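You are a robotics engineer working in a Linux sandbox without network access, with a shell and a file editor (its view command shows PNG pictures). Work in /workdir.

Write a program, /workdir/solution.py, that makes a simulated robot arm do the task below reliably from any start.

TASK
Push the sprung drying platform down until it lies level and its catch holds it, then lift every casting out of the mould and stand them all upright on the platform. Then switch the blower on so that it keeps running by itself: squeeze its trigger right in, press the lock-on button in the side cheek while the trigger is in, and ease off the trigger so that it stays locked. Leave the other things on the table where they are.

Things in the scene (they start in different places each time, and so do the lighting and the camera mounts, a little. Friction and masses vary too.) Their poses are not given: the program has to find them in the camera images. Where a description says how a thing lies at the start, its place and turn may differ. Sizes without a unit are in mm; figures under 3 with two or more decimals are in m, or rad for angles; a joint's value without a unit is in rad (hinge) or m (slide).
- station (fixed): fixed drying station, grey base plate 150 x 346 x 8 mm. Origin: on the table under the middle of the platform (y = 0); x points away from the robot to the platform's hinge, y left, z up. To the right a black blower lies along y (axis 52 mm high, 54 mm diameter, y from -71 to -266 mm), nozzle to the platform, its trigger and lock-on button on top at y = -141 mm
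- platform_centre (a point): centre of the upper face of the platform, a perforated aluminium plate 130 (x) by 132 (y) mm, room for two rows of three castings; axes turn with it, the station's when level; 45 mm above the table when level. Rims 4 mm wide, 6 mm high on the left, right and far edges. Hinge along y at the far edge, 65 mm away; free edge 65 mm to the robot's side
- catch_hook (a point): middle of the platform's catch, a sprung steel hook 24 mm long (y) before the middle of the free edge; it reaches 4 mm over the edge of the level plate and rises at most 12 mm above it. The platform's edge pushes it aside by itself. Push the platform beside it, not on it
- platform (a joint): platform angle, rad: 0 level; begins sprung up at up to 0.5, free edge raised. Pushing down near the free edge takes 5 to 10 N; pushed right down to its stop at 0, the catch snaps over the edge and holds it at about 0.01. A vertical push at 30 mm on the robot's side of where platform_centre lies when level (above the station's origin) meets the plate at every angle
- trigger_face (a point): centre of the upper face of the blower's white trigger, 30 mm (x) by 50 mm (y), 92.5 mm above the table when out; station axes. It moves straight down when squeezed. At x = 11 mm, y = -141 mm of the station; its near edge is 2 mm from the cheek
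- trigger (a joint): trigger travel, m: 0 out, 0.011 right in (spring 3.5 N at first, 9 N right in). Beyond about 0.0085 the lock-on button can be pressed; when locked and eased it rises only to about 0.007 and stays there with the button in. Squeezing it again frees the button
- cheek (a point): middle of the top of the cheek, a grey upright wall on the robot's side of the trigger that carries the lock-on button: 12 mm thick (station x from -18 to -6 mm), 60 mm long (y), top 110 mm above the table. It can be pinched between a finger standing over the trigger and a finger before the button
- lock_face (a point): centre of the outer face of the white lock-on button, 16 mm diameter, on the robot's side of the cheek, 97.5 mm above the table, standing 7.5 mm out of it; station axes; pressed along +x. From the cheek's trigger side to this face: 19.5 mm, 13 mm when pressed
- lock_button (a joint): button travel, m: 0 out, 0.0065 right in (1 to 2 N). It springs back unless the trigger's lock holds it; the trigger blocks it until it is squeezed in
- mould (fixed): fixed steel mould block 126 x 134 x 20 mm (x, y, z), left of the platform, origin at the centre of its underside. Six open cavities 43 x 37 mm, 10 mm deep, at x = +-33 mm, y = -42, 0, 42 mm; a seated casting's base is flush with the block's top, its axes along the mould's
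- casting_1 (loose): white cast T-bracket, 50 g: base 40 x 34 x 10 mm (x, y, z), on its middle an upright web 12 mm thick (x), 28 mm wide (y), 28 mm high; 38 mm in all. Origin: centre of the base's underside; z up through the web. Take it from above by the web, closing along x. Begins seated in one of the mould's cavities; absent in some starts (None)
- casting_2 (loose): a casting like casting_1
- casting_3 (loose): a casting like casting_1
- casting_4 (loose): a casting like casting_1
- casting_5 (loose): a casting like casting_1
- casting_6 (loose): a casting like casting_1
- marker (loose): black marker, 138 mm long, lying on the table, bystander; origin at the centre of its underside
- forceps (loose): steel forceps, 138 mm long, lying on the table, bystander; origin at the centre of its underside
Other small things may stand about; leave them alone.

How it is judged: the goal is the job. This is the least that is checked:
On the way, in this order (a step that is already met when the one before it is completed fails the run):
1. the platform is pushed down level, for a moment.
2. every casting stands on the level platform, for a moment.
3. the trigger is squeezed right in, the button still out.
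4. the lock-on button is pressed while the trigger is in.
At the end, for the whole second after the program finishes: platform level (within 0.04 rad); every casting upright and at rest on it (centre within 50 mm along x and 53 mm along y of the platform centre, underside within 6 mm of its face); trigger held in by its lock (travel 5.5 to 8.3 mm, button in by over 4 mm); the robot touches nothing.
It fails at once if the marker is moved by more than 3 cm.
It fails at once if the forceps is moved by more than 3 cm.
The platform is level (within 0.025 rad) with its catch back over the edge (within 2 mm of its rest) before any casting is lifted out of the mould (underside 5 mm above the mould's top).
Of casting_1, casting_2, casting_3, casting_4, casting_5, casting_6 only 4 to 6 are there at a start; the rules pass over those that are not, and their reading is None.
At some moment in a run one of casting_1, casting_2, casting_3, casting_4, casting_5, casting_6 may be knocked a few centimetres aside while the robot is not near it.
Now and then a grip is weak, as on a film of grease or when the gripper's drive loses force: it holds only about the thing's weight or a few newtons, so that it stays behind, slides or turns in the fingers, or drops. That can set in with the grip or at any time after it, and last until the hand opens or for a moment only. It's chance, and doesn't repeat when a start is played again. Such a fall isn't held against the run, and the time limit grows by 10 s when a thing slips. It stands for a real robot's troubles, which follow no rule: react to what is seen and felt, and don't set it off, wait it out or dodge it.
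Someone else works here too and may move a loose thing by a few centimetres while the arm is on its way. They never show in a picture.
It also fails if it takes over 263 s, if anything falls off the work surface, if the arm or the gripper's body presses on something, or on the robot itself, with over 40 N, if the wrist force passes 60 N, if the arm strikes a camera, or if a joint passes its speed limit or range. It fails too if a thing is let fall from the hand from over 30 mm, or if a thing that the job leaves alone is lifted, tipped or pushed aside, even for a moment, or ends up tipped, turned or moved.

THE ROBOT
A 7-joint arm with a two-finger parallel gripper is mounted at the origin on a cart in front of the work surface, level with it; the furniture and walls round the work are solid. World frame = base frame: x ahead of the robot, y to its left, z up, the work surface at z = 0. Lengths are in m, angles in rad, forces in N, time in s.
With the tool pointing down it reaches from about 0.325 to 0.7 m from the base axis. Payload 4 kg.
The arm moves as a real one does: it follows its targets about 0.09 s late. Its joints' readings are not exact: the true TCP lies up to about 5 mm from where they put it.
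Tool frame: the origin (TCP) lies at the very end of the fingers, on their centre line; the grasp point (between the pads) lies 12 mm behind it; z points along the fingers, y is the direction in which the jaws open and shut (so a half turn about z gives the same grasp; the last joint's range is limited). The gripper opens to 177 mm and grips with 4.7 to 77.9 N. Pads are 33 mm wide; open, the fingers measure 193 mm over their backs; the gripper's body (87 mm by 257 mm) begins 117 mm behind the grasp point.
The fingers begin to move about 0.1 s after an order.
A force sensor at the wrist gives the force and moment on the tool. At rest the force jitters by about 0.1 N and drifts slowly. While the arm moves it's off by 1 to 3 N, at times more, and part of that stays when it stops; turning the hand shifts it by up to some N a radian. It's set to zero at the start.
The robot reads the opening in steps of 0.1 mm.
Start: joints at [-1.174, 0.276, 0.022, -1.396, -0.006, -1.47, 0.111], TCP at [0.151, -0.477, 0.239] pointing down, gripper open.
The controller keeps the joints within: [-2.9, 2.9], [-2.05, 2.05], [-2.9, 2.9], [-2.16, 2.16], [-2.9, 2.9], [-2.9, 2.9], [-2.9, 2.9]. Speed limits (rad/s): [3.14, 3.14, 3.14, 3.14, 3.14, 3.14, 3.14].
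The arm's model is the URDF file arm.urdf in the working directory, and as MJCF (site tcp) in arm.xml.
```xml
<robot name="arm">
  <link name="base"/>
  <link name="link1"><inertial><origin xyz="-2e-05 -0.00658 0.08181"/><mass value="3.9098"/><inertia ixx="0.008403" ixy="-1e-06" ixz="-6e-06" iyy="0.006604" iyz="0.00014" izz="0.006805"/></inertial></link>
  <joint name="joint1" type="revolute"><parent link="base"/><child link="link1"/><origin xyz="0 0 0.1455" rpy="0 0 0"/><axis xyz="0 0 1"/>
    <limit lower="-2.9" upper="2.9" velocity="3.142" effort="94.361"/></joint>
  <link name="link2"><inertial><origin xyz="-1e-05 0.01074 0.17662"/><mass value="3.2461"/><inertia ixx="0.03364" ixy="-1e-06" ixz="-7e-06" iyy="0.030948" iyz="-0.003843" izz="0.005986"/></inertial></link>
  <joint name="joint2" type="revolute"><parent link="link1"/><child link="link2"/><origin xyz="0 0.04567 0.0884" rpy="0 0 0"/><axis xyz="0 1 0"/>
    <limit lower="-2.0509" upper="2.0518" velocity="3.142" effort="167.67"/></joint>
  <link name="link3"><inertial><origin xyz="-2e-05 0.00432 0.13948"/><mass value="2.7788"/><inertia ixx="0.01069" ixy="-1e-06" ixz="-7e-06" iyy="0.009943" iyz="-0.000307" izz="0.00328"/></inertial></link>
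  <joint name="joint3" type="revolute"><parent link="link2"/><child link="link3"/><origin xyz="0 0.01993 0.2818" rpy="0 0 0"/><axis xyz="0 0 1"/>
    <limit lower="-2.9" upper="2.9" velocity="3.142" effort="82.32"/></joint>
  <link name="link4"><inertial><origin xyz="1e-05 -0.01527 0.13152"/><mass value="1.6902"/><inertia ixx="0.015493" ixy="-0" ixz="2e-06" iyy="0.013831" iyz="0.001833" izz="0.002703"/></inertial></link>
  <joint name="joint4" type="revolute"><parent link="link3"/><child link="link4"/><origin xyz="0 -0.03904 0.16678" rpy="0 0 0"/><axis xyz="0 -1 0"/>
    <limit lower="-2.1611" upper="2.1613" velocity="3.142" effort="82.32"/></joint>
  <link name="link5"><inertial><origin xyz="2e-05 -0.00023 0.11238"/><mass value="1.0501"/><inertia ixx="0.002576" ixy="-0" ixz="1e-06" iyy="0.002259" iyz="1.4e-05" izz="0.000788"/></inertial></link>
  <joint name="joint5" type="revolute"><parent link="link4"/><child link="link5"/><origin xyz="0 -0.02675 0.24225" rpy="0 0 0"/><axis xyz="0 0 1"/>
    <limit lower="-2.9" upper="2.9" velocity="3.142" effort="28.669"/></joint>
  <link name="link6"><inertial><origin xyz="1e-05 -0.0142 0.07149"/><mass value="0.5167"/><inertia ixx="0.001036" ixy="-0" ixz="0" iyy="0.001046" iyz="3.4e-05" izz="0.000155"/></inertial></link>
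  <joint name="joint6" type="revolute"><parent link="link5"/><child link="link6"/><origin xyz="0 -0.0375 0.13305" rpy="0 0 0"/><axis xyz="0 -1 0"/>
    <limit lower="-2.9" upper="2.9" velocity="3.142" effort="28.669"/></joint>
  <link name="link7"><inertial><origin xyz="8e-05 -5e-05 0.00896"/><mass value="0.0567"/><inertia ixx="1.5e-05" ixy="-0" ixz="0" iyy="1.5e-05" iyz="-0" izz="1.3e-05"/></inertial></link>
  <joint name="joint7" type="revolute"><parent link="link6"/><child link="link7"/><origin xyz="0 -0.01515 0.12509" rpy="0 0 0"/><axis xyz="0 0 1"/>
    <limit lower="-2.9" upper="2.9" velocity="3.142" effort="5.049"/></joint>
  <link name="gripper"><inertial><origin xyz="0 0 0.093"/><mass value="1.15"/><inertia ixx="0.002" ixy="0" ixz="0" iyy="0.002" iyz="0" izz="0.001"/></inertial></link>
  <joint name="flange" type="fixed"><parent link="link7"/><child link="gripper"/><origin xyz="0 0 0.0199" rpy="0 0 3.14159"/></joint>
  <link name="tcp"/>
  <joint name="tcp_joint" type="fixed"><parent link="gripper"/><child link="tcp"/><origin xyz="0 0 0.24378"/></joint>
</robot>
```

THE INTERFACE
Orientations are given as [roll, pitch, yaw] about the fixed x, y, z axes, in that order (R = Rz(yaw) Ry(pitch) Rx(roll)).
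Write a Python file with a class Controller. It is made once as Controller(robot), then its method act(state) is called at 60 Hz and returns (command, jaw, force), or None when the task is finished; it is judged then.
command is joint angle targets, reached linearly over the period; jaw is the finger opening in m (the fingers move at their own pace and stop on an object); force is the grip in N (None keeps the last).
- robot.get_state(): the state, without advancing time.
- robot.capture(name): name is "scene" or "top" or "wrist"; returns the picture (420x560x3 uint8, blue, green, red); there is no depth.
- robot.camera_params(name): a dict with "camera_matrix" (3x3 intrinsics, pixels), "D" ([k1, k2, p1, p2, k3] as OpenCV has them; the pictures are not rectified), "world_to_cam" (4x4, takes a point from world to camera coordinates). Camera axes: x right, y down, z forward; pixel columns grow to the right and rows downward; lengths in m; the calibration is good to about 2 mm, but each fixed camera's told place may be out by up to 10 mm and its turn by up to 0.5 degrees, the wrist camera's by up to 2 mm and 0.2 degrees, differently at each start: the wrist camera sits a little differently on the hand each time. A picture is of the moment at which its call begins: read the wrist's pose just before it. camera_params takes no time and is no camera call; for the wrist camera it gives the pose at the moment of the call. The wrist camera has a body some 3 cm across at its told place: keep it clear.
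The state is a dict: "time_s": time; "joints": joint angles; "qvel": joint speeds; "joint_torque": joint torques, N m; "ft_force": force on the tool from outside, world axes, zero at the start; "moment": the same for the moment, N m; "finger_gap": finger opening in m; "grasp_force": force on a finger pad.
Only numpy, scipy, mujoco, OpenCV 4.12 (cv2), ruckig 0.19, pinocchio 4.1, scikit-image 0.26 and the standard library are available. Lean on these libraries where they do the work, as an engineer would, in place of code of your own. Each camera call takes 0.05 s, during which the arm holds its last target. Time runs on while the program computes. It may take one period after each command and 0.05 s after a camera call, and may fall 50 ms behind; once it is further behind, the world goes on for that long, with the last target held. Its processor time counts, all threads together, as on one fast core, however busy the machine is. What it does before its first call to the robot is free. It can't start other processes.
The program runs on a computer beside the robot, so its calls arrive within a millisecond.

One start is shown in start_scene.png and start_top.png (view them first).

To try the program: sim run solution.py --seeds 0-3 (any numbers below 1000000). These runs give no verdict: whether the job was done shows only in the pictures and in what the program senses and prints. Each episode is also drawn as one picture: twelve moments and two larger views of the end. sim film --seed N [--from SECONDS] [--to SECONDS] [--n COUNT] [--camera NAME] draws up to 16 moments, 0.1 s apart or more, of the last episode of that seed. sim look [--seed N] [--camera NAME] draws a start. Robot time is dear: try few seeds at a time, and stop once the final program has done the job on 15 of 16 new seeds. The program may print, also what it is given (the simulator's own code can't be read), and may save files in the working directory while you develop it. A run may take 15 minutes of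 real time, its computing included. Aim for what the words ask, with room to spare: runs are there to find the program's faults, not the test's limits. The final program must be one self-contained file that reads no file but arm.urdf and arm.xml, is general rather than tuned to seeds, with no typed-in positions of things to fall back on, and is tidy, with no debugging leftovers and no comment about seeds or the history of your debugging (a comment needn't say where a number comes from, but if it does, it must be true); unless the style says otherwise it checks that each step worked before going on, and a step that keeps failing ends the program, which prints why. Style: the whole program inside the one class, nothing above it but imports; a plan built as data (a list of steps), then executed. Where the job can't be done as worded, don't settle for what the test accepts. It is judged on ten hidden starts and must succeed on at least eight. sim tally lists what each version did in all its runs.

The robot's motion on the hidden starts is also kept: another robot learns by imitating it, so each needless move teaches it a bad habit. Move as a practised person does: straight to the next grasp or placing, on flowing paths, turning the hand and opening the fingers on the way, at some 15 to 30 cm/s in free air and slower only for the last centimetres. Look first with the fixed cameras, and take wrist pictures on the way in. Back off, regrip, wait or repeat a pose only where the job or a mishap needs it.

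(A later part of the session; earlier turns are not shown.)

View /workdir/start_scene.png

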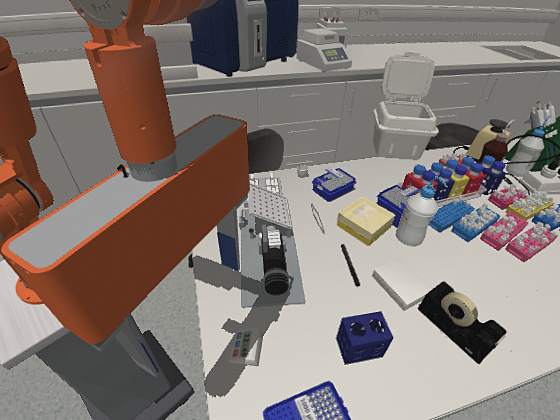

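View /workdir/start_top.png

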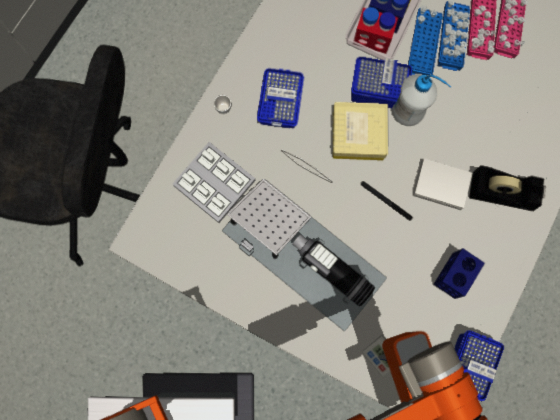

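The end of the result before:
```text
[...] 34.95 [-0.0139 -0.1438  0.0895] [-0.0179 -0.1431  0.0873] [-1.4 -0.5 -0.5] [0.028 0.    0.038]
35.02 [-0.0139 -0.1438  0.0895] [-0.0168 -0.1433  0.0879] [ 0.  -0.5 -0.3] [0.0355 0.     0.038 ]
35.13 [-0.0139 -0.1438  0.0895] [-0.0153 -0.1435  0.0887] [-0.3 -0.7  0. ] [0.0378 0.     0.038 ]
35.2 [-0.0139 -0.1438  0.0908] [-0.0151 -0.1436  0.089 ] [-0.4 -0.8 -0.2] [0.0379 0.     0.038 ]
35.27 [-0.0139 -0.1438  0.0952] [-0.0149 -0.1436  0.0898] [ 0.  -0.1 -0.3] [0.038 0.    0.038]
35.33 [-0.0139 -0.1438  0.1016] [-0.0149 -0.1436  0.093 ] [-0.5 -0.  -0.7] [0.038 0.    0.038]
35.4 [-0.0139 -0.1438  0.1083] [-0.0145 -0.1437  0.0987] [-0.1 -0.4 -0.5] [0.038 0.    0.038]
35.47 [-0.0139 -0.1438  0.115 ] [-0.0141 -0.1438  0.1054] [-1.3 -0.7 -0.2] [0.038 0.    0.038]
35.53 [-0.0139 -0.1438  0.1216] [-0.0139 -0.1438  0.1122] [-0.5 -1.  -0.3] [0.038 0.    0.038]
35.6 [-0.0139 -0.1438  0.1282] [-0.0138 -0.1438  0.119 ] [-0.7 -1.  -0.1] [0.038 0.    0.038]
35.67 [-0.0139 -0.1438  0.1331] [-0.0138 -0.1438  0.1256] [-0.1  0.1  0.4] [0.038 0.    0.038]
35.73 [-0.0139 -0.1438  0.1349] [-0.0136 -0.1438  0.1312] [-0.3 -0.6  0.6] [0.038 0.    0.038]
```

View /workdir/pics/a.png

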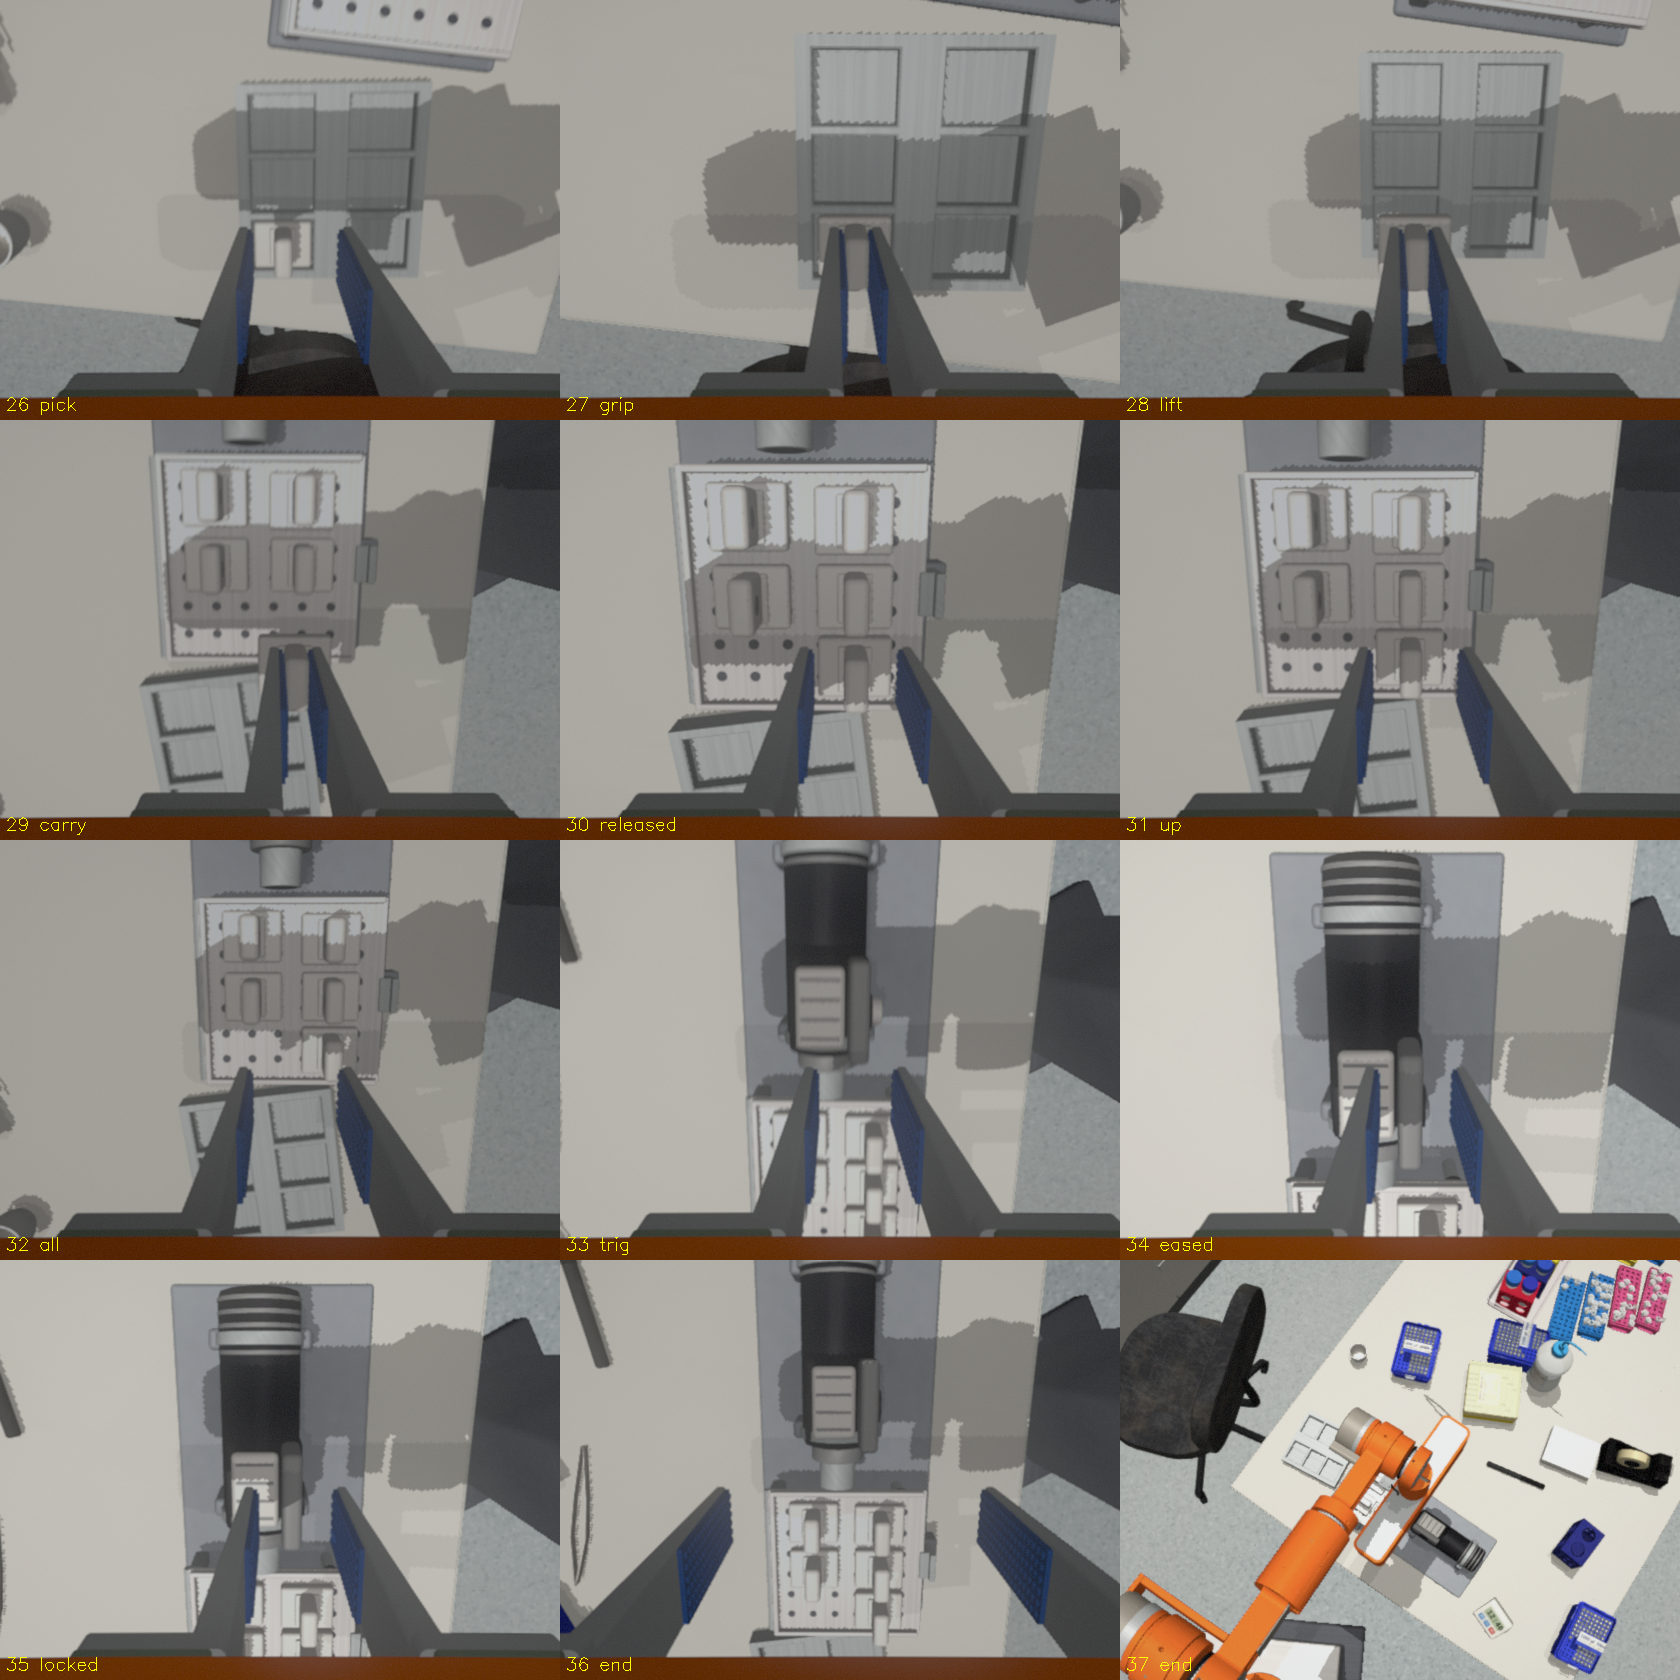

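```bash
cd /workdir; cat > dev/m3.py <<'E'
from c import *
from solution import Controller
C=Controller(None);out=[]
sh,L,S=pickle.load(open('dev/r_05fa7258.pkl','rb'))
t0=sh[6][3]['time_s']
for r in L[::3]:
    if t0-1.3<r[0]<t0+.2 or abs(r[0]-sh[3][3]['time_s']+.2)<.6: print(round(r[0],2),((r[7:10]-r[1:4])@S[:3,:3]*1000).round(1),r[9].round(4),(r[10:13]@S[:3,:3]).round(1),r[13:])
own=[C.BASE,C.WEB]
for eps in (.004,.008,.014):
  C.EPS=eps;print(eps);out=[]
  for i,n in ((17,2),(23,3),(29,4),(31,5),(32,5),(36,5)):
    v=C.make_view(*sh[i][:4]);cs=[S@C.frame(x,y,.0456) for x,y in C.SLOTS];t=time.time()
    f=[C.fit([v],C.casting_edges,c,(.003,.003,0,0,0,.06),3,own=own,others=[(o,b) for o in cs[:n] if o is not c for b in own]) for c in cs]
    print(i,n,np.array([a.score for a in f]).round(2),[a.count for a in f],np.array([C.local(c,a.pose[:3,3])[:2]*1000 for a,c in zip(f,cs)][:n]).round(1).ravel(),round(time.time()-t,3))
    im=draw(C,v,[(C.casting_edges,a.pose,(0,0,255),own) for a in f[:n]],2,(C.apply(S,(0,0,.06)),(560,560)))
    a=np.arctan2(v.sharp[...,1],v.sharp[...,0]);v.image=cv2.cvtColor(np.dstack([(a%(2*np.pi))*28.6,0*a+255,np.clip(np.linalg.norm(v.sharp,axis=2),0,1)**1.33*255]).astype(np.uint8),cv2.COLOR_HSV2BGR)
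    if i in(23,31,32): out+=[im,draw(C,v,[],2,(C.apply(S,(0,0,.06)),(560,560)))]
  if eps==.008: tile(out[::2]+out[1::2],3)
E
python dev/m3.py
```

View /workdir/pics/a.png

```text
4.88 [ 0.1 -1.7  9.2] 0.087 [0.7 1.4 0.5] [0.044 0.    0.044]
4.93 [ 1.8 -0.5 13.3] 0.0839 [-0.4 -0.3  1.6] [0.044 0.    0.044]
4.98 [ 2.9  0.3 15.4] 0.0785 [ 1.2 -0.3  1.1] [0.044 0.    0.044]
5.03 [ 2.5  0.2 15.7] 0.0713 [ 1.2 -0.6 -0.7] [0.044 0.    0.044]
5.08 [ 2.2  0.2 15.7] 0.0638 [-0.3  0.3  0.1] [0.044 0.    0.044]
5.13 [ 2.1  0.2 15.5] 0.0563 [-0.3 -0.8  0.7] [0.044 0.    0.044]
5.18 [ 2.   0.2 14.4] 0.0488 [-0.6 -0.4 -0.5] [0.044 0.    0.044]
5.23 [ 1.9  0.1 11.8] 0.0416 [ 0.6 -0.2 -0.7] [0.044 0.    0.044]
5.28 [ 1.5 -0.   7.8] 0.0354 [ 0.7 -0.3 -1.2] [0.044 0.    0.044]
5.33 [ 1.1 -0.2  4. ] 0.031 [ 0.6 -0.5 -1.4] [0.044 0.    0.   ]
5.38 [ 0.8 -0.4  1.6] 0.0286 [ 0.1 -0.3 -0.9] [0.044 0.    0.   ]
5.43 [ 0.8 -0.4  0.8] 0.0278 [ 0.2 -0.1 -0.6] [0.0418 0.     0.    ]
5.48 [ 0.9 -0.3  0.6] 0.0276 [ 0.  -0.4 -0.1] [0.0345 0.     0.    ]
5.53 [ 0.8 -0.2  0.5] 0.0275 [ 0.1 -0.4  0.1] [0.0255 0.     0.    ]
5.58 [ 0.7 -0.1  0.4] 0.0274 [ 0.1 -0.3  0. ] [0.0158 0.     0.    ]
5.63 [ 0.7 -0.   0.4] 0.0274 [ 0.1 -0.3  0.5] [ 0.0119 24.9982  0.    ]
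5.68 [ 0.7 -0.   0.4] 0.0274 [ 0.2 -0.4  0.8] [ 0.0119 25.      0.    ]
5.78 [ 0.7 -0.  -0. ] 0.0274 [ 0.3 -0.3  1.6] [ 0.0119 25.0002  0.    ]
5.83 [ 0.7 -0.  -1.7] 0.0274 [ 0.2 -0.4  1.5] [ 0.0119 25.0002  0.    ]
5.88 [ 0.7 -0.  -5.7] 0.0274 [ 0.2 -0.4  1.5] [ 0.0119 25.0005  0.    ]
5.93 [ -0.7  -0.5 -12. ] 0.0275 [ 0.7  0.2 -1.1] [ 0.0119 25.      0.    ]
5.98 [ -0.8  -0.7 -17.7] 0.0304 [ 4.2  1.2 -5.6] [ 0.0119 25.0074  0.    ]
6.03 [ -0.7  -1.5 -20.8] 0.037 [ 3.9  1.4 -3.4] [ 0.0119 25.0057  0.    ]
7.23 [-0.7 -0.9  1. ] 0.1129 [-0.2 -1.1 -0.9] [ 0.0119 25.      0.    ]
7.28 [-0.4 -0.9  2. ] 0.1127 [-0.  -1.3 -0.6] [ 0.0119 25.0001  0.    ]
7.33 [-0.2  0.2  4.5] 0.112 [ 0.4 -1.7  0.2] [ 0.0119 25.0002  0.    ]
7.38 [0.5 2.  8.6] 0.1107 [ 0.5 -0.5 -0.4] [ 0.0119 25.0001  0.    ]
7.43 [ 1.2  3.3 13.4] 0.1085 [-0.1  1.4  1.4] [ 0.0119 24.9993  0.    ]
7.48 [ 1.5  2.8 15.6] 0.1032 [-0.2 -0.8  0.2] [ 0.0119 25.      0.    ]
7.53 [ 1.2  2.4 16. ] 0.0963 [-0.1 -1.1 -0.8] [ 0.0119 24.9998  0.    ]
7.58 [ 0.9  2.1 15. ] 0.089 [-0.6 -0.9 -0.7] [ 0.0119 25.0002  0.    ]
7.63 [ 0.6  2.  12.2] 0.0818 [-0.8 -0.2 -0.9] [ 0.0119 25.      0.    ]
7.68 [0.3 2.  8.2] 0.0758 [-0.3 -0.8 -1.4] [ 0.0119 25.      0.    ]
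7.73 [0.1 1.9 4.6] 0.0715 [-0.2 -0.4 -1.1] [ 0.0119 25.0001  0.    ]
7.78 [0.  1.8 3.1] 0.0691 [-0.4 -0.4 -1.1] [ 0.0119 25.      0.    ]
7.83 [0.3 1.8 2.8] 0.0678 [ 0.2  0.1 -1. ] [ 0.0119 25.0001  0.    ]
7.88 [0.4 1.8 2.7] 0.0667 [-0.2 -0.4 -1. ] [ 0.0119 25.      0.    ]
7.93 [0.4 1.6 2.6] 0.0656 [ 0.1 -0.1 -0.6] [ 0.0119 24.9999  0.    ]
7.98 [0.4 1.3 2.5] 0.0645 [-0.  -0.1 -0.6] [ 0.0119 25.0002  0.    ]
8.03 [0.3 0.9 1.8] 0.0634 [ 0.3 -0.4 -0.7] [ 0.0119 25.0002  0.    ]
8.08 [0.3 0.9 1.3] 0.0628 [0.2 0.3 3.6] [ 0.0119 25.0018  0.044 ]
8.13 [0.3 0.9 1. ] 0.0625 [ 0.1 -0.4  3.4] [ 0.0119 25.0017  0.044 ]
8.18 [0.3 0.9 0.8] 0.0623 [ 0.1 -0.5  3.6] [ 0.0119 25.0016  0.044 ]
8.23 [0.9 1.  0.3] 0.0618 [ 0.5 -0.1 -0.7] [0.0163 0.     0.044 ]
8.28 [ 1.  1. -0.] 0.0615 [ 0.2 -0.4 -0.1] [0.0242 0.     0.044 ]
8.33 [ 0.9  0.9 -0.1] 0.0614 [-0.1 -0.4 -0.2] [0.0336 0.     0.044 ]
8.38 [ 0.8  0.8 -0.2] 0.0613 [-0.1 -0.3 -0.1] [0.0404 0.     0.044 ]
8.43 [ 0.8  0.7 -0.2] 0.0613 [-0.1 -0.5 -0.3] [0.0427 0.     0.044 ]
8.53 [ 0.8  0.5 -0.3] 0.0613 [-0.2 -0.5 -0. ] [0.0439 0.     0.044 ]
8.58 [ 0.8  0.4 -1.5] 0.0613 [-0.3 -0.5 -0.2] [0.044 0.    0.044]
8.63 [ 0.7  0.3 -4.6] 0.0613 [ 0.2 -0.1 -0.3] [0.044 0.    0.044]
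0.004
17 2 [0.59 0.51 0.08 0.07 0.17 0.1 ] [105, 104, 89, 103, 16, 103] [ 0.7 -1.6 -0.1 -3.5] 0.021
23 3 [ 0.56  0.53  0.47 -0.02  0.07  0.18] [103, 105, 103, 87, 69, 33] [ 0.1 -1.8 -1.  -3.6 -0.7 -1.3] 0.025
29 4 [ 0.53  0.53  0.56  0.51 -0.01  0.06] [117, 108, 104, 104, 86, 98] [ 0.9  0.7  0.3 -3.   0.4 -2.9  0.1 -2.7] 0.032
31 5 [0.47 0.56 0.59 0.54 0.47 0.12] [109, 114, 105, 104, 94, 94] [ 1.4  1.1  0.6 -2.1  0.7 -0.3  0.3  0.2 -0.1 -1.4] 0.031
32 5 [0.51 0.47 0.51 0.54 0.46 0.2 ] [116, 116, 103, 105, 93, 86] [ 0.9  0.7 -1.2 -0.9 -0.3 -0.5 -1.4  0.  -0.1 -1.8] 0.032
36 5 [0.52 0.51 0.5  0.5  0.49 0.14] [104, 106, 98, 100, 54, 48] [ 0.4  0.4 -0.6 -1.3 -0.6 -0.4 -2.5 -0.4 -0.9 -1.5] 0.029
0.008
17 2 [0.58 0.5  0.07 0.05 0.17 0.07] [105, 104, 89, 103, 16, 103] [ 0.7 -1.6 -0.1 -3.5] 0.022
23 3 [ 0.55  0.51  0.47 -0.05 -0.01  0.18] [103, 105, 103, 89, 65, 31] [ 0.1 -1.8 -1.  -3.6 -0.7 -1.3] 0.024
29 4 [ 0.52  0.52  0.54  0.5  -0.01  0.05] [117, 108, 104, 104, 86, 98] [ 0.9  0.7  0.3 -3.   0.4 -2.9  0.1 -2.7] 0.026
31 5 [0.47 0.56 0.58 0.53 0.46 0.1 ] [109, 114, 105, 104, 94, 94] [ 1.4  1.1  0.6 -2.1  0.7 -0.4  0.3  0.2 -0.1 -1.4] 0.017
32 5 [0.51 0.47 0.51 0.53 0.46 0.17] [116, 116, 103, 105, 93, 86] [ 0.9  0.7 -1.2 -0.9 -0.3 -0.5 -1.4  0.  -0.1 -1.8] 0.026
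36 5 [0.52 0.5  0.5  0.49 0.49 0.11] [104, 106, 98, 100, 54, 53] [ 0.4  0.4 -0.6 -1.3 -0.6 -0.4 -2.5 -0.4 -0.9 -1.5] 0.027
0.014
17 2 [0.54 0.47 0.07 0.05 0.17 0.01] [105, 104, 89, 103, 17, 103] [ 0.7 -1.6 -0.1 -3.5] 0.025
23 3 [ 0.52  0.48  0.45 -0.05 -0.02  0.15] [103, 107, 103, 89, 60, 31] [ 0.1 -1.8  0.4 -1.4 -0.7 -1.3] 0.026
29 4 [ 0.5   0.51  0.51  0.47 -0.02  0.04] [117, 108, 104, 104, 84, 98] [ 0.9  0.7  0.3 -3.   0.4 -2.9  0.1 -2.7] 0.017
31 5 [0.45 0.54 0.56 0.51 0.45 0.08] [109, 114, 105, 104, 94, 94] [ 1.4  1.1  0.6 -2.1  0.7 -0.4  0.3  0.2 -0.1 -1.4] 0.024
32 5 [0.49 0.45 0.49 0.5  0.45 0.14] [116, 116, 103, 105, 93, 86] [ 0.9  0.7 -1.2 -0.9 -0.3 -0.5 -1.4  0.  -0.1 -1.8] 0.018
36 5 [0.51 0.5  0.49 0.48 0.48 0.08] [104, 106, 98, 100, 54, 45] [ 0.4  0.4 -0.6 -1.3 -0.6 -0.4 -2.5 -0.4 -0.9 -1.5] 0.032
```

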